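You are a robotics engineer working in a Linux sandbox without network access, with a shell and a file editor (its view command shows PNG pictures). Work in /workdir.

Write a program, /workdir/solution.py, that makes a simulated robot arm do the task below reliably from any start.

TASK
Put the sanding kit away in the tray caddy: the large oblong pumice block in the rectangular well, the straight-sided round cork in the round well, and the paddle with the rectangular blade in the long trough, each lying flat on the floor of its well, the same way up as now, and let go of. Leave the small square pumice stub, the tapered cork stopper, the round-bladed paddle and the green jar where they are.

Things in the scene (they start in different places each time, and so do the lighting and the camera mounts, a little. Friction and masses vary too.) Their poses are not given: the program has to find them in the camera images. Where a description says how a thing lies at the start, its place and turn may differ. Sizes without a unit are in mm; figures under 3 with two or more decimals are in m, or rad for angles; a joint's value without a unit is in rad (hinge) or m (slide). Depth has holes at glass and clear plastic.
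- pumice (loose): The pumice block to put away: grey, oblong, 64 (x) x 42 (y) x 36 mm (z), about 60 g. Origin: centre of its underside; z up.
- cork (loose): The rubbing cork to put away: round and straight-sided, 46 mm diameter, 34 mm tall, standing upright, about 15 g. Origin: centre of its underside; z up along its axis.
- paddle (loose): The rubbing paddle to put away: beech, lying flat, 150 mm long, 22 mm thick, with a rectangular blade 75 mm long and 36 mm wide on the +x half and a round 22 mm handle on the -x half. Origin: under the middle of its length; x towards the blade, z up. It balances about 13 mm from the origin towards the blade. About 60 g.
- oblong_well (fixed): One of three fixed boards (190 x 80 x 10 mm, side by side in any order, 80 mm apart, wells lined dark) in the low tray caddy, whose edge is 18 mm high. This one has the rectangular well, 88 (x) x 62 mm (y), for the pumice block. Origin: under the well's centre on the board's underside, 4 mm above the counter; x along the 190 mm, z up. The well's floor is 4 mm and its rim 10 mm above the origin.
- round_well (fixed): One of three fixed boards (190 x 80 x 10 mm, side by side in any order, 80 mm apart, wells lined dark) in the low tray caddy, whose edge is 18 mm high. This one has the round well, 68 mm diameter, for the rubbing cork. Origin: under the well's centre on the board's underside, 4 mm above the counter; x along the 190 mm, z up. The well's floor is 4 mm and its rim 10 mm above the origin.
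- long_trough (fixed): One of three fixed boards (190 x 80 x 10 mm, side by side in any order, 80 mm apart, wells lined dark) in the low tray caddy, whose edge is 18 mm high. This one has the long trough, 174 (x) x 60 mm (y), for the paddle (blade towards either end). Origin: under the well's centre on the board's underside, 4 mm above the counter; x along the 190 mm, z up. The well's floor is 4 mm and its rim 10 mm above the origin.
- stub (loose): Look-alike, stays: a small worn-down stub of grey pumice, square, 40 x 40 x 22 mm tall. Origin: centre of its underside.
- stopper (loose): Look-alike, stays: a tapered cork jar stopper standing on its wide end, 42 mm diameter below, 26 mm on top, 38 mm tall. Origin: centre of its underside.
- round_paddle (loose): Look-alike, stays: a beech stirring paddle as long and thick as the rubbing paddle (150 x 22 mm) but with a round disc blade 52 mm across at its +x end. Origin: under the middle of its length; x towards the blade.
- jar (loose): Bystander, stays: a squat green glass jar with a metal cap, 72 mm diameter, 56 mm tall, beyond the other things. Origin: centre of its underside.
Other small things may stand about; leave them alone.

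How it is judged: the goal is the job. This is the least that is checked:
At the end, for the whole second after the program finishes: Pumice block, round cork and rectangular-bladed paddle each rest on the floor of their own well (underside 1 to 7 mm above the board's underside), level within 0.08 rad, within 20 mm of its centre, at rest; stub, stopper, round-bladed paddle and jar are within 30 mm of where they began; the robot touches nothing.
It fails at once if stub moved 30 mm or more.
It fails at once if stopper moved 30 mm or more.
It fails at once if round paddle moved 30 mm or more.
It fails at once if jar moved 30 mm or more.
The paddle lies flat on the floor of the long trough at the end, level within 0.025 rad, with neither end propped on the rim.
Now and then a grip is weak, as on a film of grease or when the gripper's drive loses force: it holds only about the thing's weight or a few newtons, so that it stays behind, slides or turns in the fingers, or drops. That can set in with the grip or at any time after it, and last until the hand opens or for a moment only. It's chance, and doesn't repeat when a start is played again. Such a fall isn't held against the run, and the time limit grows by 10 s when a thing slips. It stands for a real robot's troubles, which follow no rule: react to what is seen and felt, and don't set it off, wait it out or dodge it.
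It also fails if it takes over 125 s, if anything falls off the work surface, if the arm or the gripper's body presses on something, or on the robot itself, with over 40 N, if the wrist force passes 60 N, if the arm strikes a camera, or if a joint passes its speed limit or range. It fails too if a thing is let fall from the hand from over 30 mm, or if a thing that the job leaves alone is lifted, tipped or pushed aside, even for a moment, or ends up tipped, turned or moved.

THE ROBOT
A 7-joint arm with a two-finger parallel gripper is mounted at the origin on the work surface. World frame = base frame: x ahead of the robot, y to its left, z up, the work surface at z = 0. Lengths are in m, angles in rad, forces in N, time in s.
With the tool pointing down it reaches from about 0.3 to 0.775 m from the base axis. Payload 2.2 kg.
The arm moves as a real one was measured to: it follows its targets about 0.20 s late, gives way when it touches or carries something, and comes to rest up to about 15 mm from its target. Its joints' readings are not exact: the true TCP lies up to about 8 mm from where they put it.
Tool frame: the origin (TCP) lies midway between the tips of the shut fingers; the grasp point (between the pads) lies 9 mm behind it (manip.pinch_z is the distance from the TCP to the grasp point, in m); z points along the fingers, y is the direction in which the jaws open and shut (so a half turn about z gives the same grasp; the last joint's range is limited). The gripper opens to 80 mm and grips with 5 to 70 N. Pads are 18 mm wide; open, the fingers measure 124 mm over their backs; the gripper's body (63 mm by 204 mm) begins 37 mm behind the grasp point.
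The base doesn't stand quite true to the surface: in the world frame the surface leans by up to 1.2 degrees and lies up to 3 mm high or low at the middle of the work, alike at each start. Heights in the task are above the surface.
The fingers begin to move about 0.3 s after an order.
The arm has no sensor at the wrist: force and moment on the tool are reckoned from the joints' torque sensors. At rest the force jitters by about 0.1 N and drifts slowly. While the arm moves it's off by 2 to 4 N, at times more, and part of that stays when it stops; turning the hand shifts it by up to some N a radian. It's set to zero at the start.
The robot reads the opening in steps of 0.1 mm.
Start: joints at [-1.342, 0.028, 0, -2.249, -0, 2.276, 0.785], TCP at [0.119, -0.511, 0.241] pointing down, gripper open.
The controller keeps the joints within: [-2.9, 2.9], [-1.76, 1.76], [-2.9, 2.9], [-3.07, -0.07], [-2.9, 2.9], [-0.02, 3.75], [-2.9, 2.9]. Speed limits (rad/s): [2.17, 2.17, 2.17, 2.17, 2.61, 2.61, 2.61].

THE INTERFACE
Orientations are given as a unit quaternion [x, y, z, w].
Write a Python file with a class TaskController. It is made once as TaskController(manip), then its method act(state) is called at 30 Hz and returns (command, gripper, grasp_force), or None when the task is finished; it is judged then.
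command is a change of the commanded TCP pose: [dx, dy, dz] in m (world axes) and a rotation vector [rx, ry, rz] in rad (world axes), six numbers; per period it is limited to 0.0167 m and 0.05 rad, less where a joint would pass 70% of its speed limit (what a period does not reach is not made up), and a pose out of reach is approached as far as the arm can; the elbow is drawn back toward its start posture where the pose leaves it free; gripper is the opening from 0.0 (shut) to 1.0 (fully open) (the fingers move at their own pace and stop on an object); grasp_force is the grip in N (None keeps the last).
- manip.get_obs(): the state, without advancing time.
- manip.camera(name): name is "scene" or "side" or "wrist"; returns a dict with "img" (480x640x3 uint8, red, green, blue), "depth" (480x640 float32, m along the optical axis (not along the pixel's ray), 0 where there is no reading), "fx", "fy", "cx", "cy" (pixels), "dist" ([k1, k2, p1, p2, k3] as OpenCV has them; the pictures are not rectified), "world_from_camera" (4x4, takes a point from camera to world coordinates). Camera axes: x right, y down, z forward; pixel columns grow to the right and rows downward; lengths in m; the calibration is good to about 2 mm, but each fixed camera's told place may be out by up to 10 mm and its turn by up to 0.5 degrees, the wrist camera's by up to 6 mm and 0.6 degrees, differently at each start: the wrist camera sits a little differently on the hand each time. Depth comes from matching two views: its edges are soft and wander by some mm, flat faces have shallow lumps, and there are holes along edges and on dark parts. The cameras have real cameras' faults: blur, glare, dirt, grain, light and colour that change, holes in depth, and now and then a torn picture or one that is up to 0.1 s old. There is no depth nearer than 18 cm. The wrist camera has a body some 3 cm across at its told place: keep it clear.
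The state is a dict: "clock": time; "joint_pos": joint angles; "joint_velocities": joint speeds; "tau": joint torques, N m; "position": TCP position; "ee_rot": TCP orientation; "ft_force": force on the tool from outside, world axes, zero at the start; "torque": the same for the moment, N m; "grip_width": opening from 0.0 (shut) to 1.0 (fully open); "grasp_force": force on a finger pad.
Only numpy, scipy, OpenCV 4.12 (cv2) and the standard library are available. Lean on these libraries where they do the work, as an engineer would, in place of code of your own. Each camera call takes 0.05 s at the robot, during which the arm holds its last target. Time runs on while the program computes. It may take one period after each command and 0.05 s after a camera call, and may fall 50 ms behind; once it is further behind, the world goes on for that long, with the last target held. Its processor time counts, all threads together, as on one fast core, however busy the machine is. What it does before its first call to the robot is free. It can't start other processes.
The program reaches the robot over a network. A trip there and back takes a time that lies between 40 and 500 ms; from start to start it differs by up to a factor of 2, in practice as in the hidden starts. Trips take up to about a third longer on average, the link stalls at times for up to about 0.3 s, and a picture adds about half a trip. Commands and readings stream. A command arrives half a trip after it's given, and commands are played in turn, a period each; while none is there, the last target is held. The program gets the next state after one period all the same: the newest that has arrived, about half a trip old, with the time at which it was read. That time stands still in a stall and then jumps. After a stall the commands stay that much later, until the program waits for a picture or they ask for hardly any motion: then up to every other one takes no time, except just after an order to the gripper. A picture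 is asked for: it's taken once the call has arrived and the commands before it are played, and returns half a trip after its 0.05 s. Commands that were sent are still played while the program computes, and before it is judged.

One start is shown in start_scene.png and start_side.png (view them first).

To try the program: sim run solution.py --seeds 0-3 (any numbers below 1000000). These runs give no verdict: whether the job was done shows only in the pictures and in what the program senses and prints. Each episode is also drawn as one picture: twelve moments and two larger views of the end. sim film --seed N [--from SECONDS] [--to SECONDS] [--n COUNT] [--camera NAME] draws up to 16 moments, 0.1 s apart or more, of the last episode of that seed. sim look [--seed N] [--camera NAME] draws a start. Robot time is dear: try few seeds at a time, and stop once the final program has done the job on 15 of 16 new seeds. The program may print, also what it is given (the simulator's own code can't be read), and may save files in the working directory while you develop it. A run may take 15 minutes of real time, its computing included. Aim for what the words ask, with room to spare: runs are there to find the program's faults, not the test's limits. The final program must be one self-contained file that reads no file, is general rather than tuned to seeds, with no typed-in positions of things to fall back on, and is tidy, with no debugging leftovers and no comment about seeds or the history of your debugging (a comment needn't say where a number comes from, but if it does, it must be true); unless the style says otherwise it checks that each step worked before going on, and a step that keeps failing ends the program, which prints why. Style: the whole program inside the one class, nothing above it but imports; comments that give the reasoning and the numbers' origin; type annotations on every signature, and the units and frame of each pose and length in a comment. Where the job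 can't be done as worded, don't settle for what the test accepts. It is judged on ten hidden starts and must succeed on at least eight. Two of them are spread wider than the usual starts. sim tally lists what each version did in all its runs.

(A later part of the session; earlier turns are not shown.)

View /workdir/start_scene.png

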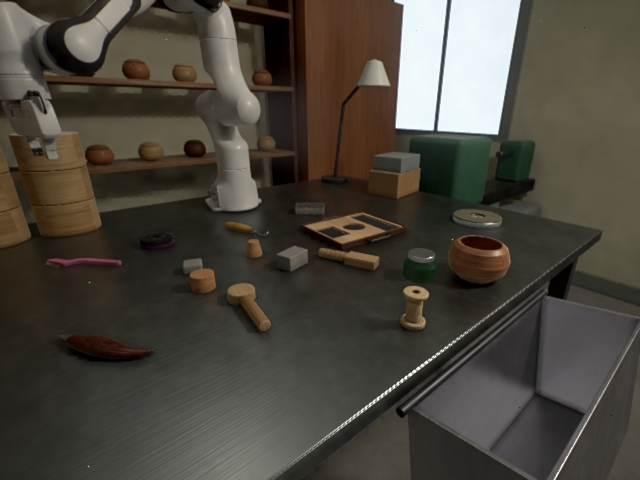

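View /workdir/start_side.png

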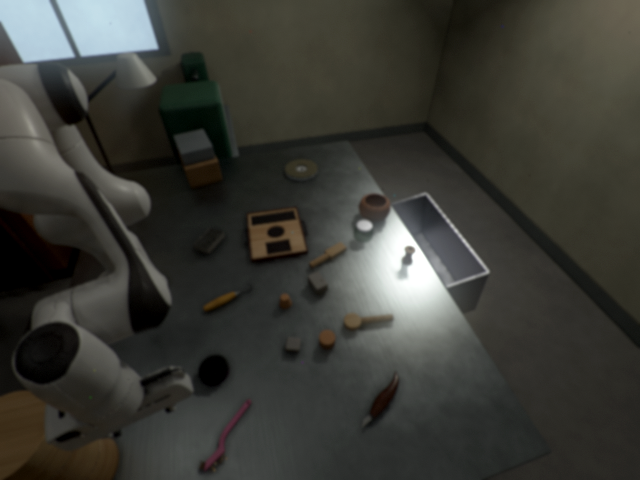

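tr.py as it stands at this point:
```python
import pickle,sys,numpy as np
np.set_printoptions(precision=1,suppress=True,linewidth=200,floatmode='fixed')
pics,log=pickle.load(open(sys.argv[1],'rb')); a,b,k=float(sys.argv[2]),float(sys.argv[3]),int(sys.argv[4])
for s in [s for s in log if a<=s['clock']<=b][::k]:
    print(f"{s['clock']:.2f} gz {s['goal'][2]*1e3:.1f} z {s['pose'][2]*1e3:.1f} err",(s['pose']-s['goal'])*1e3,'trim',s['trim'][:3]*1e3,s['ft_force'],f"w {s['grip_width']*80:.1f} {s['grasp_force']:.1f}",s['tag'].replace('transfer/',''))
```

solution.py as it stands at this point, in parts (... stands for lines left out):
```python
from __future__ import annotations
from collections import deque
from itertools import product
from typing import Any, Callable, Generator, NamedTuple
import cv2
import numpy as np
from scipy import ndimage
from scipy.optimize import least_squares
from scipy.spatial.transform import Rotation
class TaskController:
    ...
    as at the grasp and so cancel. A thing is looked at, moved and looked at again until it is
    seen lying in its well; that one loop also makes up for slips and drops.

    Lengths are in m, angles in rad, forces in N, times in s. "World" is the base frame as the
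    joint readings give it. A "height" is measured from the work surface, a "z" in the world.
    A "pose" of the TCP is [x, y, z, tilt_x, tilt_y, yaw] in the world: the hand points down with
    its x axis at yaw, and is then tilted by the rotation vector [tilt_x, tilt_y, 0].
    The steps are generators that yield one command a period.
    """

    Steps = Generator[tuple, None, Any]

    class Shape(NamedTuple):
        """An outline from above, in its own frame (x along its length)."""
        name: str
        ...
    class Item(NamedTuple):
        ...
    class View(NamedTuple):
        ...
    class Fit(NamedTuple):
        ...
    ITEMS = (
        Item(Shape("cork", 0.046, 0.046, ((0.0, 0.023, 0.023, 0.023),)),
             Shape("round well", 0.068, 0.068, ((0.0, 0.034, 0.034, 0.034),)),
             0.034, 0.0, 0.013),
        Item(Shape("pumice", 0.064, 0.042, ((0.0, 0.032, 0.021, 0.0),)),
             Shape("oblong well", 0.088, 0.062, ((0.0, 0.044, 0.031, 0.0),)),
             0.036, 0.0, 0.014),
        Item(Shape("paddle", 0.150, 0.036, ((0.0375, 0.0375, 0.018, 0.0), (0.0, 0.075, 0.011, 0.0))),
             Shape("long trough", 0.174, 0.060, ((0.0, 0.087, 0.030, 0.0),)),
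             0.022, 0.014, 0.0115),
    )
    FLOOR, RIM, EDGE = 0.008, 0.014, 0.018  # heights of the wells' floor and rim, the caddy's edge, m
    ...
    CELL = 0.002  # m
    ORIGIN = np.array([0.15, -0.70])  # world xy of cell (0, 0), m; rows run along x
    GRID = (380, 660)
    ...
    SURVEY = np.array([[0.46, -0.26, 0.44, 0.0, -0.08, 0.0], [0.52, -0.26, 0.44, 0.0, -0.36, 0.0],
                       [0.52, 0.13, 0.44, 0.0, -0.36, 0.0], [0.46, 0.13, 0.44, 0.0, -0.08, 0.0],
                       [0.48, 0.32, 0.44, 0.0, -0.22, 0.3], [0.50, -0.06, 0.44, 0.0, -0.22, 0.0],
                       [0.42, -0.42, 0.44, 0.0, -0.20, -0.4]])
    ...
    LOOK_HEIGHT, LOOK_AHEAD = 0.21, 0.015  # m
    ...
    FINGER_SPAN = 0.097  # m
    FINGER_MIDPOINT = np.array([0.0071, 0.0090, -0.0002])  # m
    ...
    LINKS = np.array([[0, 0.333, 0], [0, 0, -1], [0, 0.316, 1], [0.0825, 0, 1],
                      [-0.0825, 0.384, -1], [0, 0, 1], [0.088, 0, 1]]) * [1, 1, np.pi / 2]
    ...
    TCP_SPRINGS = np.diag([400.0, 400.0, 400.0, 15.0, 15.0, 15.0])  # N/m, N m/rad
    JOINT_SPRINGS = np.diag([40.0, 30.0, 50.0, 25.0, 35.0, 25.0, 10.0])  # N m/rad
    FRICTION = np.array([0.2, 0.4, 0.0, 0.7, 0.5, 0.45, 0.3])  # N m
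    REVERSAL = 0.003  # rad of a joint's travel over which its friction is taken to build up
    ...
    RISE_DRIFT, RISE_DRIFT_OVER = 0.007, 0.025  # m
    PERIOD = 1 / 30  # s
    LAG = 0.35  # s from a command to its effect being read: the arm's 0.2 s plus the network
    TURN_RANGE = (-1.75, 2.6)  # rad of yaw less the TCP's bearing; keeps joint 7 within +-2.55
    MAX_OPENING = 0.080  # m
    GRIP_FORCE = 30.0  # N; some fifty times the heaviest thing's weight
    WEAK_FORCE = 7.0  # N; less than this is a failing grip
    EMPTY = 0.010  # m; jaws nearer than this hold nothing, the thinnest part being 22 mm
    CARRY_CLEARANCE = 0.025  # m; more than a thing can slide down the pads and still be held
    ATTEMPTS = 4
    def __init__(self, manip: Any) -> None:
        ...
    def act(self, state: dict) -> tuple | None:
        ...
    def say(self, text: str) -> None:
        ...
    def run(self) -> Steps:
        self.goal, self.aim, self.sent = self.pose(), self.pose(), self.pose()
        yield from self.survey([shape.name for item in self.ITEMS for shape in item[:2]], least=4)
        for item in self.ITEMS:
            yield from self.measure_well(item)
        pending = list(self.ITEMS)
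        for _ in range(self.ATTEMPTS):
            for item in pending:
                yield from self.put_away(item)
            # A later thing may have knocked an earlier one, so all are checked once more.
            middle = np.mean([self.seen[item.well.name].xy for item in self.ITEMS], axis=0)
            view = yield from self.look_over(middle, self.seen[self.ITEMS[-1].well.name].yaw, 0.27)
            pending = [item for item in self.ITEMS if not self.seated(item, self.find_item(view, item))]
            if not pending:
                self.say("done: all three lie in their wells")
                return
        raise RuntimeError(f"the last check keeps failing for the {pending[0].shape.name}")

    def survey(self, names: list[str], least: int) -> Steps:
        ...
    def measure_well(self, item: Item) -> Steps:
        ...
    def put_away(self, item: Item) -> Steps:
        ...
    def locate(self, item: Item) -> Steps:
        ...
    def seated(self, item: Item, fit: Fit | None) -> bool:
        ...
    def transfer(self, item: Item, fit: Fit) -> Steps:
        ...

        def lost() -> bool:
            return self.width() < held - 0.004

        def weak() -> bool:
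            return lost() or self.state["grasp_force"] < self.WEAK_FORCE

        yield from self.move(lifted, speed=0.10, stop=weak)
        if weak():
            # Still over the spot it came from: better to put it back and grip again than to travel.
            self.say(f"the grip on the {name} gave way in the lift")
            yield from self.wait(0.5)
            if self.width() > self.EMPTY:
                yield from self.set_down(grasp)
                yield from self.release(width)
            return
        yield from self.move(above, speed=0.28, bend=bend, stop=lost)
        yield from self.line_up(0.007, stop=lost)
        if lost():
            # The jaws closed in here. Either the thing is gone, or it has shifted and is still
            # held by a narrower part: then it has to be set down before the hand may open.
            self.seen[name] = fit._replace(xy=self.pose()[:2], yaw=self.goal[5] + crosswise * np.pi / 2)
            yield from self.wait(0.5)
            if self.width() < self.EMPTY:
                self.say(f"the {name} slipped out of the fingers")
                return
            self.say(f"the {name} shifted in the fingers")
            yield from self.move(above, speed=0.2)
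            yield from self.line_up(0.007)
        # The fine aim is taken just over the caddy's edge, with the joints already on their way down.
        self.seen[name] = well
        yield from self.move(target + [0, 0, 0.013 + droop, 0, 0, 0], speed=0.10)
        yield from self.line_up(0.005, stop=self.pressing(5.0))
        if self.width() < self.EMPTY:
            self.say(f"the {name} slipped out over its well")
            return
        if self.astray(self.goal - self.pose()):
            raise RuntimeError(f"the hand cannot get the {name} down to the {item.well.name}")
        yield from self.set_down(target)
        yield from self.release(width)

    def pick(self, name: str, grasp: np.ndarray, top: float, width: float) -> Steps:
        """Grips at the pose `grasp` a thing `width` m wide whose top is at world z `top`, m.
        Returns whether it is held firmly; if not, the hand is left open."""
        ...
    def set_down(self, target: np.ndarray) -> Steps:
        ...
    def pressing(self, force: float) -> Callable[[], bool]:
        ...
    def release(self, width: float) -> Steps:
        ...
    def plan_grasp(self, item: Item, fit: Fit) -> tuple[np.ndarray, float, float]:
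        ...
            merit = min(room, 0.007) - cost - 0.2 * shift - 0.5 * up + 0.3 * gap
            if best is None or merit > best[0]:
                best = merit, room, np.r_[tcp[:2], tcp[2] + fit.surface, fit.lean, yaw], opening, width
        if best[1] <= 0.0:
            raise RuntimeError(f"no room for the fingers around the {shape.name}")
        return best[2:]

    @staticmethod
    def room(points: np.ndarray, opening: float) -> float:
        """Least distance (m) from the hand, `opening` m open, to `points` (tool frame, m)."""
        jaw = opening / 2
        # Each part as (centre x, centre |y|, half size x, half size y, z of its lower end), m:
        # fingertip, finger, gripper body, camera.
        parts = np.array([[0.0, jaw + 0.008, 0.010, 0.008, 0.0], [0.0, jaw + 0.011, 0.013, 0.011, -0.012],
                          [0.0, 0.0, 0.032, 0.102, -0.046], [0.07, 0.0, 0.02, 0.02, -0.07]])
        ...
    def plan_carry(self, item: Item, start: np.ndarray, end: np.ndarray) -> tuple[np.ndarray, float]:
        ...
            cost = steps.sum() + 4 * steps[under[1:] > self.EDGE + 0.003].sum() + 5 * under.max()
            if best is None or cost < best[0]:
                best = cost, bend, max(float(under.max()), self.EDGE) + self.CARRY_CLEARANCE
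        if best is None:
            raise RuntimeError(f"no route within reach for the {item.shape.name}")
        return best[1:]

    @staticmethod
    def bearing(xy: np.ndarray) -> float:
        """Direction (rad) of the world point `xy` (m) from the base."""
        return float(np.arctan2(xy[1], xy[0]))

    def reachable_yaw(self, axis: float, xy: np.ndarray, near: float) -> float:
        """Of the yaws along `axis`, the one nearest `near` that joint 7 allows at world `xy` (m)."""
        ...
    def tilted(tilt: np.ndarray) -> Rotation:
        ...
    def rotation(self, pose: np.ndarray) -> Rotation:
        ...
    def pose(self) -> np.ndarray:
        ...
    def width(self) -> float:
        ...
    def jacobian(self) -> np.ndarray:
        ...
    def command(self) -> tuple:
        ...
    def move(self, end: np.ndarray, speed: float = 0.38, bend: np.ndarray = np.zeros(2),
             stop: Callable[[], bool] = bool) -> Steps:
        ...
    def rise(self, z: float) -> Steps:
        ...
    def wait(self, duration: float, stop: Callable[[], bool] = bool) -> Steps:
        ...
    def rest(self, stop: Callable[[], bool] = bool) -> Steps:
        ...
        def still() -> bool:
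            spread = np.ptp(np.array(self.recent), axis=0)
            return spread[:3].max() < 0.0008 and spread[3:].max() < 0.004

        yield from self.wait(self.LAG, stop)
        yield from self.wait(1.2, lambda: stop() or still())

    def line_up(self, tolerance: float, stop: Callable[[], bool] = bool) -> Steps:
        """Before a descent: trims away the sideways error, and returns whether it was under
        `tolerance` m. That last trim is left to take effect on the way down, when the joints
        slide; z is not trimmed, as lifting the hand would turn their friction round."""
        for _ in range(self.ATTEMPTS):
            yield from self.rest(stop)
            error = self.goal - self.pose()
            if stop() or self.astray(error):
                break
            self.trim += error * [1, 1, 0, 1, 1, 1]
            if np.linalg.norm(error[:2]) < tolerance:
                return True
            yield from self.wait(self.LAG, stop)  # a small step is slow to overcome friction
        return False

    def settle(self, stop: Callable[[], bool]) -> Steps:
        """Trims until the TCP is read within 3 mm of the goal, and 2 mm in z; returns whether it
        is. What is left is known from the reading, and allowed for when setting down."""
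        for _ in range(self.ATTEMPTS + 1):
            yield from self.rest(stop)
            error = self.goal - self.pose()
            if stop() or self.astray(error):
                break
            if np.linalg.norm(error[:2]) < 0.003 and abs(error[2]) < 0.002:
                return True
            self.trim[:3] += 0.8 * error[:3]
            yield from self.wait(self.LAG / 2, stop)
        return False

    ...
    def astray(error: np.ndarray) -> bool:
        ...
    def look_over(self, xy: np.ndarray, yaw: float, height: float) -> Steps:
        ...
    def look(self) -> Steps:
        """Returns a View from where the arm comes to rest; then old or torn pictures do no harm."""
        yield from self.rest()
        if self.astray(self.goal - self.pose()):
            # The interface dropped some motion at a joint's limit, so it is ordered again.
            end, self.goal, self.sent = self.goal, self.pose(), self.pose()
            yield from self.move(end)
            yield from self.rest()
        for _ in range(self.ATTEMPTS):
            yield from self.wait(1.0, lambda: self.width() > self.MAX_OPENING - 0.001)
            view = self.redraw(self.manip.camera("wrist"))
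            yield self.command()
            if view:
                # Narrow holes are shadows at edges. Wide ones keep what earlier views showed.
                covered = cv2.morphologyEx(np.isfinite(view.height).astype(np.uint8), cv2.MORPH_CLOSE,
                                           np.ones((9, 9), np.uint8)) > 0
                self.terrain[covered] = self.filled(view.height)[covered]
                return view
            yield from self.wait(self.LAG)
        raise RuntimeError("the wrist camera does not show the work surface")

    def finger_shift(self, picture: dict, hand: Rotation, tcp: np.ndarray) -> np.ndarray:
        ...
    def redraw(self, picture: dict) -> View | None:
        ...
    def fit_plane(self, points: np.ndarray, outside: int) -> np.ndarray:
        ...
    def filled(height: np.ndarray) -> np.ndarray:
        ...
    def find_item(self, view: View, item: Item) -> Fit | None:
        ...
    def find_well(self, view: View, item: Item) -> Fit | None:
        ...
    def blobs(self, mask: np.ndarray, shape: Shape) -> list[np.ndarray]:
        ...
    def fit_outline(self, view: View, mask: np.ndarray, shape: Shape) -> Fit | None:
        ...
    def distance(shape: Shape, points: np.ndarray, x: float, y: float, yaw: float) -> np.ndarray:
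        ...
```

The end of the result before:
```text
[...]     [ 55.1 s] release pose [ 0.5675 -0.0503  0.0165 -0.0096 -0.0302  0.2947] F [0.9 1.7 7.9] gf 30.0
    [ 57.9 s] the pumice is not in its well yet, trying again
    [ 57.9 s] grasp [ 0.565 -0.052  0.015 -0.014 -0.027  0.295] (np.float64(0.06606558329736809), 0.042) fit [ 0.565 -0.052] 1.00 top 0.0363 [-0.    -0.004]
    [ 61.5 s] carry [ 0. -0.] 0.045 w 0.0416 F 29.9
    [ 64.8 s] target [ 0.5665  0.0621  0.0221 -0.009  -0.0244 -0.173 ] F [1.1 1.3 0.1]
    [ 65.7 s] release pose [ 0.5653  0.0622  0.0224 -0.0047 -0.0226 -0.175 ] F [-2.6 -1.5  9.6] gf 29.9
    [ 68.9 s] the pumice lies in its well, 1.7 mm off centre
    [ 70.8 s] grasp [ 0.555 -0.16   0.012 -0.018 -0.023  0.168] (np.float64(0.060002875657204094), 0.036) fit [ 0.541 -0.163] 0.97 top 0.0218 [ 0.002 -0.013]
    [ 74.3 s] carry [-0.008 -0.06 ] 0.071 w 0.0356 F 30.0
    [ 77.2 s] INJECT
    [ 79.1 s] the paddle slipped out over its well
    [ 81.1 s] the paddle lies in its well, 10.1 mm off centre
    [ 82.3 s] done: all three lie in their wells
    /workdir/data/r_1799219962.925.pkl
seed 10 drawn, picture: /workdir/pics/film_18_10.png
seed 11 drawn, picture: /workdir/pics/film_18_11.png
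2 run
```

```bash
cd /workdir; python tr.py data/r_1799219962.925.pkl 53.8 54.9 1 | cut -c1-30,100-200; python - <<'E'
s=open('/workdir/solution.py').read()
def rep(a,b,n=1):
    global s
    assert s.count(a)==n,(a,s.count(a))
    s=s.replace(a,b)
def cut(a,b,new):
    global s
    i=s.index(a); j=s.index(b,i); s=s[:i]+new+s[j:]
cut("        yield from self.rest()\n        if self.astray","        for _ in range(self.ATTEMPTS):\n            yield from self.wait(1.0","        yield from self.arrive()\n")
rep('''    def line_up(''','''    def arrive(self, stop: Callable[[], bool] = bool) -> Steps:
        """Comes to rest in free air. Motion that the interface dropped, at a joint's speed cap or
        limit, would leave the hand off its goal for good, so it is ordered again."""
        yield from self.rest(stop)
        if self.astray() and not stop():
            end, self.goal, self.sent, self.trim = self.goal, self.pose(), self.pose(), np.zeros(6)
            yield from self.move(end, speed=0.1, stop=stop)
            yield from self.rest(stop)

    def line_up(''')
rep('''            yield from self.rest(stop)
            error = self.goal - self.pose()
            if stop() or self.astray(error):
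                break
            self.trim += error''','''            yield from self.arrive(stop)
            if stop() or self.astray():
                break
            error = self.goal - self.pose()
            self.trim += error''')
rep('''            error = self.goal - self.pose()
            if stop() or self.astray(error):
                break
''','''            if stop() or self.astray():
                break
            error = self.goal - self.pose()
''')
cut("    @staticmethod\n    def astray","    # ------",'''    def astray(self) -> bool:
        """Whether the hand rests further from its goal than friction and sag explain."""
        error = self.goal - self.pose()
        return bool(np.linalg.norm(error[:3]) > 0.012 or np.linalg.norm(error[3:]) > 0.06)

''')
rep('''        yield from self.line_up(0.005, stop=self.pressing(5.0))
''','''        touching = self.pressing(5.0)
        yield from self.line_up(0.005, stop=touching)
''')
rep("        if self.astray(self.goal - self.pose()):\n            raise","        if self.pose()[2] - self.goal[2] > 0.015 and not touching():\n            raise")
rep('''        yield from self.move(lifted, speed=0.10, stop=weak)
''','''        trim = self.trim.copy()
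        yield from self.move(lifted, speed=0.10, stop=weak)
''')
rep('''                yield from self.set_down(grasp)
''','''                self.trim = trim
                yield from self.set_down(grasp)
''')
rep("[shape.name for item in self.ITEMS for shape in item[:2]], least=4)","[shape.name for item in self.ITEMS for shape in (item.shape, item.well)], least=4)")
rep("    The steps are generators that yield one command a period.\n","    The steps are generators that yield one command a period. Many take a test `stop` that ends\n    them early; its default, bool(), never comes true.\n")
open('/workdir/solution.py','w').write(s)
E
cat solution.py; awk 'length>120' solution.py
```

```text
53.83 gz 15.4 z 14.0 err [ 2.4 30.0 pick/wait
53.87 gz 15.4 z 14.0 err [ 2.4 30.0 pick/wait
53.90 gz 15.4 z 14.0 err [ 2.4 30.0 pick/wait
53.93 gz 15.4 z 14.0 err [ 2.4 30.0 pick/wait
53.97 gz 15.4 z 14.0 err [ 2.4 30.0 pick/wait
54.00 gz 15.7 z 14.0 err [ 2.4 30.0 move
54.03 gz 16.6 z 14.0 err [ 2.4 30.0 move
54.07 gz 18.0 z 14.0 err [ 2.4 30.0 move
54.10 gz 19.9 z 14.0 err [ 2.4 30.0 move
54.13 gz 22.2 z 14.0 err [ 2.4 12.7 move
54.17 gz 22.2 z 14.0 err [ 2.4 4.4 wait
54.20 gz 22.2 z 14.0 err [ 2.4 3.1 wait
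54.23 gz 22.2 z 14.0 err [ 2.4 2.9 wait
54.27 gz 22.2 z 14.0 err [ 2.4 2.8 wait
54.30 gz 22.2 z 14.1 err [ 2.5 2.8 wait
54.33 gz 22.2 z 14.3 err [ 2.6 2.8 wait
54.37 gz 22.2 z 14.6 err [ 2.8 2.8 wait
54.40 gz 22.2 z 15.0 err [ 3.0 2.8 wait
54.43 gz 22.2 z 15.5 err [ 3.3 2.8 wait
54.47 gz 22.2 z 16.0 err [ 3.5 2.8 wait
54.50 gz 22.2 z 16.4 err [ 3.7 2.8 wait
54.53 gz 22.2 z 16.7 err [ 3.9 30.0 wait
54.57 gz 22.2 z 17.0 err [ 4.1 30.0 wait
54.60 gz 22.2 z 17.2 err [ 4.2 30.0 wait
54.63 gz 22.2 z 17.2 err [ 4.2 30.0 wait
54.67 gz 21.9 z 17.3 err [ 4.2 30.0 set_down/move
54.70 gz 21.3 z 17.3 err [ 4.2 30.0 set_down/move
54.73 gz 20.4 z 17.3 err [ 4.2 30.0 set_down/move
54.77 gz 19.4 z 17.3 err [ 4.2 30.0 set_down/move
54.80 gz 18.2 z 17.3 err [ 4.2 30.0 set_down/move
54.83 gz 17.2 z 17.3 err [ 4.2 30.0 set_down/move
54.87 gz 16.3 z 17.3 err [ 4.2 30.0 set_down/move
54.90 gz 15.6 z 17.3 err [ 4.2 30.0 set_down/move
from __future__ import annotations

from collections import deque
from itertools import product
from typing import Any, Callable, Generator, NamedTuple

import cv2
import numpy as np
from scipy import ndimage
from scipy.optimize import least_squares
from scipy.spatial.transform import Rotation


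class TaskController:
    """Puts the cork, the pumice block and the paddle into their wells.

    The wrist camera surveys the surface from above. Each thing and each well is then measured
    again from straight over it, where the errors of the arm's joint readings are nearly the same
    as at the grasp and so cancel. A thing is looked at, moved and looked at again until it is
    seen lying in its well; that one loop also makes up for slips and drops.

    Lengths are in m, angles in rad, forces in N, times in s. "World" is the base frame as the
    joint readings give it. A "height" is measured from the work surface, a "z" in the world.
    A "pose" of the TCP is [x, y, z, tilt_x, tilt_y, yaw] in the world: the hand points down with
    its x axis at yaw, and is then tilted by the rotation vector [tilt_x, tilt_y, 0].
    The steps are generators that yield one command a period. Many take a test `stop` that ends
    them early; its default, bool(), never comes true.
    """

    Steps = Generator[tuple, None, Any]

    class Shape(NamedTuple):
        """An outline from above, in its own frame (x along its length)."""
        name: str
        length: float  # m
        width: float  # m
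        boxes: tuple  # united; each (centre x, half length, half width, corner radius), m

    class Item(NamedTuple):
        """A thing to put away."""
        shape: TaskController.Shape
        well: TaskController.Shape
        thickness: float  # m
        grip_x: float  # m from its origin along its length
        grip_height: float  # m from its underside up to the fingertips

    class View(NamedTuple):
        """One wrist picture, redrawn from straight above on the map's grid."""
        height: np.ndarray  # m above the surface, NaN where there is no depth
        grey: np.ndarray  # brightness in the plane of the wells' rims
        surface: float  # world z of the surface under the TCP, m
        lean: np.ndarray  # pose tilt that stands the hand square to the surface, rad

    class Fit(NamedTuple):
        """Where a shape was seen."""
        xy: np.ndarray  # its origin, world, m
        yaw: float  # its x axis, world, rad
        score: float  # share of the outline seen that lies on the shape's
        surface: float  # as in View, m
        lean: np.ndarray  # as in View, rad
        top: float = 0.0  # height of its top face at the origin, m
        tilt: np.ndarray = np.zeros(2)  # of its top face against the surface, as in a pose, rad

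    # Sizes are the task's. The grip heights keep the fingertips over the caddy's 18 mm edge when
    # the thing stands on the well's floor, and the paddle is held where it balances. The cork,
    # which tumbles most easily, goes first, while the caddy is empty and it can be carried low.
    ITEMS = (
        Item(Shape("cork", 0.046, 0.046, ((0.0, 0.023, 0.023, 0.023),)),
             Shape("round well", 0.068, 0.068, ((0.0, 0.034, 0.034, 0.034),)),
             0.034, 0.0, 0.013),
        Item(Shape("pumice", 0.064, 0.042, ((0.0, 0.032, 0.021, 0.0),)),
             Shape("oblong well", 0.088, 0.062, ((0.0, 0.044, 0.031, 0.0),)),
             0.036, 0.0, 0.014),
        Item(Shape("paddle", 0.150, 0.036, ((0.0375, 0.0375, 0.018, 0.0), (0.0, 0.075, 0.011, 0.0))),
             Shape("long trough", 0.174, 0.060, ((0.0, 0.087, 0.030, 0.0),)),
             0.022, 0.014, 0.0115),
    )
    FLOOR, RIM, EDGE = 0.008, 0.014, 0.018  # heights of the wells' floor and rim, the caddy's edge, m

    # The map: 2 mm cells over the part of the surface in front of the robot.
    CELL = 0.002  # m
    ORIGIN = np.array([0.15, -0.70])  # world xy of cell (0, 0), m; rows run along x
    GRID = (380, 660)

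    # Poses from which the wrist camera covers the reach with overlaps of more than a paddle's
    # length; the camera looks 19 degrees backward, so the hand is tilted to see far. The first
    # four are always taken, the others only while something is missing.
    SURVEY = np.array([[0.46, -0.26, 0.44, 0.0, -0.08, 0.0], [0.52, -0.26, 0.44, 0.0, -0.36, 0.0],
                       [0.52, 0.13, 0.44, 0.0, -0.36, 0.0], [0.46, 0.13, 0.44, 0.0, -0.08, 0.0],
                       [0.48, 0.32, 0.44, 0.0, -0.22, 0.3], [0.50, -0.06, 0.44, 0.0, -0.22, 0.0],
                       [0.42, -0.42, 0.44, 0.0, -0.20, -0.4]])
    # From this height, with the TCP this far ahead, the whole trough shows beyond the fingers.
    LOOK_HEIGHT, LOOK_AHEAD = 0.21, 0.015  # m

    # Two corners of the open fingers' outline in the wrist depth picture: their distance, and
    # their midpoint in the tool frame. The midpoint was calibrated by viewing one thing at three
    # turns of the hand and then touching its top.
    FINGER_SPAN = 0.097  # m
    FINGER_MIDPOINT = np.array([0.0071, 0.0090, -0.0002])  # m

    # The arm's links (a Franka Panda's), each as modified DH a (m), d (m) and alpha (rad).
    LINKS = np.array([[0, 0.333, 0], [0, 0, -1], [0, 0.316, 1], [0.0825, 0, 1],
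                      [-0.0825, 0.384, -1], [0, 0, 1], [0.088, 0, 1]]) * [1, 1, np.pi / 2]
    # The arm follows its target as if on springs at the TCP and at the joints, against dry
    # friction. Left alone, that throws the hand 10 mm sideways whenever it turns from down to up.
    # The frictions are fitted to logged tracking errors for these assumed springs, and rounded
    # down, since making up for too much would set the arm hunting.
    TCP_SPRINGS = np.diag([400.0, 400.0, 400.0, 15.0, 15.0, 15.0])  # N/m, N m/rad
    JOINT_SPRINGS = np.diag([40.0, 30.0, 50.0, 25.0, 35.0, 25.0, 10.0])  # N m/rad
    FRICTION = np.array([0.2, 0.4, 0.0, 0.7, 0.5, 0.45, 0.3])  # N m
    REVERSAL = 0.003  # rad of a joint's travel over which its friction is taken to build up
    # Even so, the logs show the hand drifting about 7 mm outward over the first 25 mm of a rise.
    RISE_DRIFT, RISE_DRIFT_OVER = 0.007, 0.025  # m

    PERIOD = 1 / 30  # s
    LAG = 0.35  # s from a command to its effect being read: the arm's 0.2 s plus the network
    TURN_RANGE = (-1.75, 2.6)  # rad of yaw less the TCP's bearing; keeps joint 7 within +-2.55
    MAX_OPENING = 0.080  # m
    GRIP_FORCE = 30.0  # N; some fifty times the heaviest thing's weight
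    WEAK_FORCE = 7.0  # N; less than this is a failing grip
    EMPTY = 0.010  # m; jaws nearer than this hold nothing, the thinnest part being 22 mm
    CARRY_CLEARANCE = 0.025  # m; more than a thing can slide down the pads and still be held
    ATTEMPTS = 4

    def __init__(self, manip: Any) -> None:
        self.manip = manip
        self.state: dict = {}
        self.recent: deque = deque(maxlen=5)  # the last distinct readings of the pose
        self.goal = np.zeros(6)  # pose the TCP should have
        self.trim = np.zeros(6)  # added to the goal to make up for the error that is read
        self.aim = np.zeros(6)  # goal plus trim, as of the last period
        self.sliding = np.zeros(7)  # which way each joint was last asked to go, -1 to 1
        self.sent = np.zeros(6)  # pose commanded so far
        self.opening = self.MAX_OPENING  # m
        self.finger_shifts: list[np.ndarray] = []  # readings of the camera's misplacement, tool, m
        self.terrain = np.zeros(self.GRID, np.float32)  # the latest height seen in each cell, m
        self.seen: dict[str, TaskController.Fit] = {}  # last known place of each thing and well
        self.handled: set[str] = set()  # things that may by now lie on the caddy
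        self.cells = self.ORIGIN + self.CELL * np.moveaxis(np.indices(self.GRID), 0, -1)  # world xy, m
        self.rng = np.random.default_rng(0)
        self.script = self.run()

    def act(self, state: dict) -> tuple | None:
        fresh = state["clock"] != self.state.get("clock")
        self.state = state
        if fresh:
            self.recent.append(self.pose())
        try:
            return next(self.script, None)
        except RuntimeError as error:
            self.say(f"giving up: {error}")
            return None

    def say(self, text: str) -> None:
        print(f"[{self.state['clock']:5.1f} s] {text}")

    # ---------------------------------------------------------------- the job

    def run(self) -> Steps:
        self.goal, self.aim, self.sent = self.pose(), self.pose(), self.pose()
        yield from self.survey([shape.name for item in self.ITEMS for shape in (item.shape, item.well)], least=4)
        for item in self.ITEMS:
            yield from self.measure_well(item)
        pending = list(self.ITEMS)
        for _ in range(self.ATTEMPTS):
            for item in pending:
                yield from self.put_away(item)
            # A later thing may have knocked an earlier one, so all are checked once more.
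            middle = np.mean([self.seen[item.well.name].xy for item in self.ITEMS], axis=0)
            view = yield from self.look_over(middle, self.seen[self.ITEMS[-1].well.name].yaw, 0.27)
            pending = [item for item in self.ITEMS if not self.seated(item, self.find_item(view, item))]
            if not pending:
                self.say("done: all three lie in their wells")
                return
        raise RuntimeError(f"the last check keeps failing for the {pending[0].shape.name}")

    def survey(self, names: list[str], least: int) -> Steps:
        """Takes at least `least` views, and more until every name in `names` has been found."""
        found: dict[str, TaskController.Fit] = {}
        for count, pose in enumerate(self.SURVEY, 1):
            yield from self.move(pose)
            view = yield from self.look()
            for item in self.ITEMS:
                for shape, find in ((item.shape, self.find_item), (item.well, self.find_well)):
                    fit = find(view, item) if shape.name in names else None
                    if fit and fit.score >= found.get(shape.name, fit).score:
                        found[shape.name] = fit
            if count >= least and len(found) == len(names):
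                self.seen.update(found)
                return
        raise RuntimeError("cannot find, the right way up: " + ", ".join(sorted(set(names) - set(found))))

    def measure_well(self, item: Item) -> Steps:
        """Measures the well while it is empty; its yaw becomes the hand's yaw for setting down."""
        rough = self.seen[item.well.name]
        is_round = item.well.length == item.well.width
        axis = self.seen[self.ITEMS[-1].well.name].yaw if is_round else rough.yaw
        yaw = self.reachable_yaw(axis, rough.xy, self.bearing(rough.xy))
        for attempt in range(self.ATTEMPTS):
            view = yield from self.look_over(rough.xy, yaw, self.LOOK_HEIGHT + 0.04 * attempt)
            fit = self.find_well(view, item)
            if fit:
                yaw = yaw if is_round else self.reachable_yaw(fit.yaw, fit.xy, yaw)
                self.seen[item.well.name] = fit._replace(yaw=yaw)
                return
        raise RuntimeError(f"cannot make out the {item.well.name} from close by")

    def put_away(self, item: Item) -> Steps:
        name = item.shape.name
        for attempt in range(self.ATTEMPTS + 1):
            fit = yield from self.locate(item)
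            if self.seated(item, fit):
                offset = np.linalg.norm(fit.xy - self.seen[item.well.name].xy)
                self.say(f"the {name} lies in its well, {offset * 1000:.1f} mm off centre")
                return
            if attempt == self.ATTEMPTS:
                break
            if attempt:
                self.say(f"the {name} is not in its well yet, trying again")
            yield from self.transfer(item, fit)
            yield from self.rise(fit.surface + self.LOOK_HEIGHT)
        raise RuntimeError(f"the {name} is not in its well after {self.ATTEMPTS} tries")

    def locate(self, item: Item) -> Steps:
        """Returns the thing's Fit from straight above it, looking wider if it has strayed."""
        name = item.shape.name
        self.opening = self.MAX_OPENING
        for height in (self.LOOK_HEIGHT, self.LOOK_HEIGHT + 0.03, 0.36, None):
            if height is None:
                yield from self.survey([name], least=1)
                height = self.LOOK_HEIGHT + 0.015
            # A find far from under the hand, or from high up, only serves to aim the next look.
            for _ in range(2):
                guess = self.seen[name]
                near = self.seen[item.well.name].yaw
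                is_round = item.shape.length == item.shape.width
                yaw = self.reachable_yaw(near if is_round else guess.yaw, guess.xy, near)
                view = yield from self.look_over(guess.xy, yaw, height)
                fit = self.find_item(view, item)
                if fit is None:
                    break
                self.seen[name] = fit
                if np.linalg.norm(fit.xy - guess.xy) < 0.04 and height < 0.3:
                    return fit
                height = self.LOOK_HEIGHT
        raise RuntimeError(f"cannot make out the {name} from close by")

    def seated(self, item: Item, fit: Fit | None) -> bool:
        """Whether the thing lies flat on its well's floor. An end or a side that rests on the rim
        is 6 mm higher than the other, so half of that is the limit."""
        if fit is None:
            return False
< truncated lines 286-562 >
...():
                return
            s = t * t * (3 - 2 * t)
            self.goal = start + s * change
            self.goal[:2] += 4 * s * (1 - s) * bend
            if vertical:
                drift = self.RISE_DRIFT * np.clip(s * change[2] / self.RISE_DRIFT_OVER, 0.0, 1.0)
                self.trim[:2] = trim[:2] - drift * start[:2] / np.linalg.norm(start[:2])
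            else:
                self.trim = (1 - s) * trim  # a trim only holds for the place where it was found
            yield self.command()

    def rise(self, z: float) -> Steps:
        """Goes straight up to world `z`, m, opening the hand fully once it is clear of things."""
        clear = self.pose()[2] + 0.02
        for command in self.move(np.r_[self.goal[:2], z, self.goal[3:]], speed=0.25):
            if self.pose()[2] > clear:
                self.opening = self.MAX_OPENING
            yield command

    def wait(self, duration: float, stop: Callable[[], bool] = bool) -> Steps:
        """Holds for `duration` s of the robot's clock, or until `stop` comes true."""
        end = self.state["clock"] + duration
        while self.state["clock"] < end and not stop():
            yield self.command()

    def rest(self, stop: Callable[[], bool] = bool) -> Steps:
        """Waits for the arm to catch up and stand still, or for `stop`."""
        def still() -> bool:
            spread = np.ptp(np.array(self.recent), axis=0)
            return spread[:3].max() < 0.0008 and spread[3:].max() < 0.004

        yield from self.wait(self.LAG, stop)
        yield from self.wait(1.2, lambda: stop() or still())

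    def arrive(self, stop: Callable[[], bool] = bool) -> Steps:
        """Comes to rest in free air. Motion that the interface dropped, at a joint's speed cap or
        limit, would leave the hand off its goal for good, so it is ordered again."""
        yield from self.rest(stop)
        if self.astray() and not stop():
            end, self.goal, self.sent, self.trim = self.goal, self.pose(), self.pose(), np.zeros(6)
            yield from self.move(end, speed=0.1, stop=stop)
            yield from self.rest(stop)

    def line_up(self, tolerance: float, stop: Callable[[], bool] = bool) -> Steps:
        """Before a descent: trims away the sideways error, and returns whether it was under
        `tolerance` m. That last trim is left to take effect on the way down, when the joints
        slide; z is not trimmed, as lifting the hand would turn their friction round."""
        for _ in range(self.ATTEMPTS):
            yield from self.arrive(stop)
            if stop() or self.astray():
                break
            error = self.goal - self.pose()
            self.trim += error * [1, 1, 0, 1, 1, 1]
            if np.linalg.norm(error[:2]) < tolerance:
                return True
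            yield from self.wait(self.LAG, stop)  # a small step is slow to overcome friction
        return False

    def settle(self, stop: Callable[[], bool]) -> Steps:
        """Trims until the TCP is read within 3 mm of the goal, and 2 mm in z; returns whether it
        is. What is left is known from the reading, and allowed for when setting down."""
        for _ in range(self.ATTEMPTS + 1):
            yield from self.rest(stop)
            if stop() or self.astray():
                break
            error = self.goal - self.pose()
            if np.linalg.norm(error[:2]) < 0.003 and abs(error[2]) < 0.002:
                return True
            self.trim[:3] += 0.8 * error[:3]
            yield from self.wait(self.LAG / 2, stop)
        return False

    def astray(self) -> bool:
        """Whether the hand rests further from its goal than friction and sag explain."""
        error = self.goal - self.pose()
        return bool(np.linalg.norm(error[:3]) > 0.012 or np.linalg.norm(error[3:]) > 0.06)

    # ---------------------------------------------------------------- seeing

    def look_over(self, xy: np.ndarray, yaw: float, height: float) -> Steps:
        """Returns a View of world `xy` (m) with the TCP at world z `height` (m) and at `yaw`."""
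        ahead = self.LOOK_AHEAD * np.array([np.cos(yaw), np.sin(yaw)])
        yield from self.move(np.r_[xy + ahead, height, 0.0, 0.0, yaw])
        return (yield from self.look())

    def look(self) -> Steps:
        """Returns a View from where the arm comes to rest; then old or torn pictures do no harm."""
        yield from self.arrive()
        for _ in range(self.ATTEMPTS):
            yield from self.wait(1.0, lambda: self.width() > self.MAX_OPENING - 0.001)
            view = self.redraw(self.manip.camera("wrist"))
            yield self.command()
            if view:
                # Narrow holes are shadows at edges. Wide ones keep what earlier views showed.
                covered = cv2.morphologyEx(np.isfinite(view.height).astype(np.uint8), cv2.MORPH_CLOSE,
                                           np.ones((9, 9), np.uint8)) > 0
                self.terrain[covered] = self.filled(view.height)[covered]
                return view
            yield from self.wait(self.LAG)
        raise RuntimeError("the wrist camera does not show the work surface")

    def finger_shift(self, picture: dict, hand: Rotation, tcp: np.ndarray) -> np.ndarray:
        """How far the camera sits from its told place (tool frame, m); `tcp` is in the world, m.

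        The fingers are too near for depth and leave a sharp hole in it. Stereo shadow blurs the
        hole's left sides, so the corners used are the upper right ones of both fingertips.
        """
        hole = cv2.medianBlur((picture["depth"] == 0).astype(np.uint8), 5) > 0
        corners = []
        for column in (20, 490):  # from here, 60 columns lie under a fingertip for any mount
            row = int(np.median(len(hole) - np.argmin(hole[::-1, column:column + 60], axis=0)))
            if not 300 < row < 420:
                break
            corners.append([column + np.argmin(hole[row + 4:row + 12, column:], axis=1).mean(), row])
        if len(corners) == 2 and self.width() > 0.079:
            rays = np.c_[(corners - np.array([picture["cx"], picture["cy"]])) / [picture["fx"], picture["fy"]], [1, 1]]
            midpoint = rays.mean(axis=0) * self.FINGER_SPAN / (rays[1, 0] - rays[0, 0])
            told = picture["world_from_camera"]
            shift = self.FINGER_MIDPOINT - hand.inv().apply(told[:3, :3] @ midpoint + told[:3, 3] - tcp)
            if np.linalg.norm(shift) < 0.011:  # more than the mount can be out: a false corner
                self.finger_shifts.append(shift)
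        return np.median(self.finger_shifts, axis=0) if self.finger_shifts else np.zeros(3)

    def redraw(self, picture: dict) -> View | None:
        """Turns a wrist picture into a View, or None if too little of the surface shows."""
        state = self.manip.get_obs()
        tcp, hand = np.asarray(state["position"]), Rotation.from_quat(state["ee_rot"])
        matrix = np.array([[picture["fx"], 0, picture["cx"]], [0, picture["fy"], picture["cy"]], [0, 0, 1]])
        maps = cv2.initUndistortRectifyMap(matrix, np.asarray(picture["dist"]), None, matrix,
                                           picture["depth"].shape[::-1], cv2.CV_32FC1)
        depth = cv2.remap(picture["depth"], *maps, cv2.INTER_NEAREST)
        grey = cv2.remap(cv2.cvtColor(picture["img"], cv2.COLOR_RGB2GRAY), *maps, cv2.INTER_LINEAR)
        rows, columns = np.nonzero(depth)
        seen = (np.c_[columns, rows, np.ones(len(rows))] * depth[rows, columns, None]) @ np.linalg.inv(matrix).T
        turn = picture["world_from_camera"][:3, :3]
        eye = picture["world_from_camera"][:3, 3] + hand.apply(self.finger_shift(picture, hand, tcp))
        sample = seen[::60] @ turn.T + eye
        sample = sample[abs(sample[:, 2]) < 0.04]
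        if len(sample) < 500:
            return None
        plane = self.fit_plane(sample, outside=-1)

        # The surface seems to lean by 1 to 2 degrees, mostly because the hand is not turned as
        # the joints say. Turning the picture level about the TCP takes that error out.
        lean = np.array([plane[1], -plane[0]])
        surface = float(plane @ np.r_[tcp[:2], 1.0])
        level = self.tilted(-lean).as_matrix()
        turn, eye = level @ turn, level @ (eye - tcp) + tcp - [0, 0, surface]
        points = seen @ turn.T + eye
        index = np.rint((points[:, :2] - self.ORIGIN) / self.CELL).astype(int)
        keep = ((index >= 0) & (index < self.GRID)).all(axis=1) & (abs(points[:, 2] - 0.07) < 0.09)
        height = np.full(self.GRID, -1.0, np.float32)
        np.maximum.at(height.ravel(), np.ravel_multi_index(index[keep].T, self.GRID),
                      points[keep, 2].astype(np.float32))
        height[height < -0.5] = np.nan
        rim_from_grid = np.c_[[0, self.CELL, 0], [self.CELL, 0, 0], np.r_[self.ORIGIN, self.RIM] - eye]
        grey = cv2.warpPerspective(cv2.blur(grey, (3, 3)), matrix @ turn.T @ rim_from_grid, self.GRID[::-1],
                                   flags=cv2.INTER_LINEAR | cv2.WARP_INVERSE_MAP, borderValue=255)
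        return self.View(height, grey, surface, lean)

    def fit_plane(self, points: np.ndarray, outside: int) -> np.ndarray:
        """RANSAC for the lowest (`outside` -1) or topmost (+1) plane of `points` (m).
        Returns [a, b, c] of z = a x + b y + c."""
        terms = np.c_[points[:, :2], np.ones(len(points))]
        picks = self.rng.integers(len(points), size=(120, 3))
        planes = (np.linalg.pinv(terms[picks]) @ points[picks, 2, None])[..., 0]
        beyond = outside * (points[:, 2] - planes @ terms.T)
        plane = planes[np.argmax((abs(beyond) < 0.0015).sum(axis=1) - 3 * (beyond > 0.004).sum(axis=1))]
        for _ in range(3):
            on = abs(points[:, 2] - terms @ plane) < 0.002
            plane = np.linalg.lstsq(terms[on], points[on, 2], rcond=None)[0]
        return plane

    @staticmethod
    def filled(height: np.ndarray) -> np.ndarray:
        """The height map (m) with holes up to 14 mm across bridged at the height of their edge."""
        known = np.nan_to_num(height)
        bridged = cv2.morphologyEx(known, cv2.MORPH_CLOSE, cv2.getStructuringElement(cv2.MORPH_ELLIPSE, (7, 7)))
        return np.where(np.isnan(height), bridged, known)

    def find_item(self, view: View, item: Item) -> Fit | None:
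        """Finds the thing by the outline and the height of its top face, which differ by 10 mm or
        more from every look-alike's."""
        highest = item.thickness + (0.03 if item.shape.name in self.handled else 0.004)
        height = self.filled(view.height)
        fits = []
        # Slicing at several heights parts the thing from the caddy or a lower neighbour.
        for cut in (0.012, 0.0195, 0.025, 0.031, 0.039):
            for blob in self.blobs(height > cut, item.shape):
                measured = blob & np.isfinite(view.height)
                plane = self.fit_plane(np.c_[self.cells[measured], height[measured]], outside=1)
                face = blob & (height > self.cells @ plane[:2] + plane[2] - 0.006)
                fit = self.fit_outline(view, face, item.shape)
                plane[2] -= 0.0008  # a cell keeps its highest reading, which noise puts about this high
                if fit and item.thickness - 0.003 < (top := plane @ np.r_[fit.xy, 1.0]) < highest:
                    fits.append(fit._replace(top=float(top), tilt=np.array([plane[1], -plane[0]])))
        return max(fits, key=lambda fit: fit.score, default=None)

    def find_well(self, view: View, item: Item) -> Fit | None:
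        """Finds the well as a dark patch in the boards or, if glare spoils that, as a sunken one."""
        sunken = abs(view.height - self.FLOOR) < 0.003
        boards = abs(view.height - self.RIM) < 0.003
        if not (sunken.any() and boards.any()):
            return None
        middle = (np.percentile(view.grey[sunken], 30) + np.median(view.grey[boards])) / 2
        dark = (view.grey < middle) & ~(view.height < 0.004) & ~(view.height > self.RIM - 0.001)
        for mask in (dark, abs(self.filled(view.height) - self.FLOOR) < 0.0035):
            fits = [self.fit_outline(view, blob, item.well) for blob in self.blobs(mask, item.well)]
            if any(fits):
                return max(filter(None, fits), key=lambda fit: fit.score)
        return None

    def blobs(self, mask: np.ndarray, shape: Shape) -> list[np.ndarray]:
        """The connected parts of the mask whose area is about the shape's."""
        mask = cv2.morphologyEx(mask.astype(np.uint8), cv2.MORPH_OPEN, np.ones((3, 3), np.uint8))
        count, labels, stats, _ = cv2.connectedComponentsWithStats(mask, connectivity=4)
        shares = stats[:, cv2.CC_STAT_AREA] * self.CELL ** 2 / (shape.length * shape.width)
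        return [labels == label for label in range(1, count) if 0.5 < shares[label] < 1.7]

    def fit_outline(self, view: View, mask: np.ndarray, shape: Shape) -> Fit | None:
        """Fits the shape to the mask's outline; None if it is of another size or form."""
        mask = cv2.morphologyEx(mask.astype(np.uint8), cv2.MORPH_OPEN, np.ones((3, 3), np.uint8))
        contours = cv2.findContours(mask, cv2.RETR_EXTERNAL, cv2.CHAIN_APPROX_NONE)[0]
        if not contours:
            return None
        columns, rows = max(contours, key=cv2.contourArea)[:, 0].T
        outline = self.cells[rows, columns]
        centre, sides, degrees = cv2.minAreaRect(outline.astype(np.float32))
        if abs(max(sides) - shape.length) > 0.009 or abs(min(sides) - shape.width) > 0.008:
            return None
        yaw = np.radians(degrees + 90 * (sides[1] > sides[0]))
        # The robust loss ignores notches from holes in the depth; either end may be the blade.
        results = [least_squares(lambda p: self.distance(shape, outline, *p), [*centre, start], loss="soft_l1",
                                 f_scale=0.0015, x_scale=[1, 1, 10], max_nfev=15)
                   for start in (yaw, yaw + np.pi)[:len(shape.boxes)]]
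        best = min(results, key=lambda result: result.cost)
        score = float(np.mean(abs(best.fun) < 0.003))
        if score < 0.7:
            return None
        return self.Fit(best.x[:2], float(best.x[2] % (2 * np.pi)), score, view.surface, view.lean)

    @staticmethod
    def distance(shape: Shape, points: np.ndarray, x: float, y: float, yaw: float) -> np.ndarray:
        """Signed distance (m) of world `points` from the outline of the shape at world x, y (m)."""
        dx, dy = points[..., 0] - x, points[..., 1] - y
        along, across = np.cos(yaw) * dx + np.sin(yaw) * dy, np.cos(yaw) * dy - np.sin(yaw) * dx
        distances = []
        for centre, half_length, half_width, radius in shape.boxes:
            u, v = abs(along - centre) - half_length + radius, abs(across) - half_width + radius
            distances.append(np.hypot(np.maximum(u, 0), np.maximum(v, 0)) + np.minimum(np.maximum(u, v), 0) - radius)
        return np.min(distances, axis=0)
```

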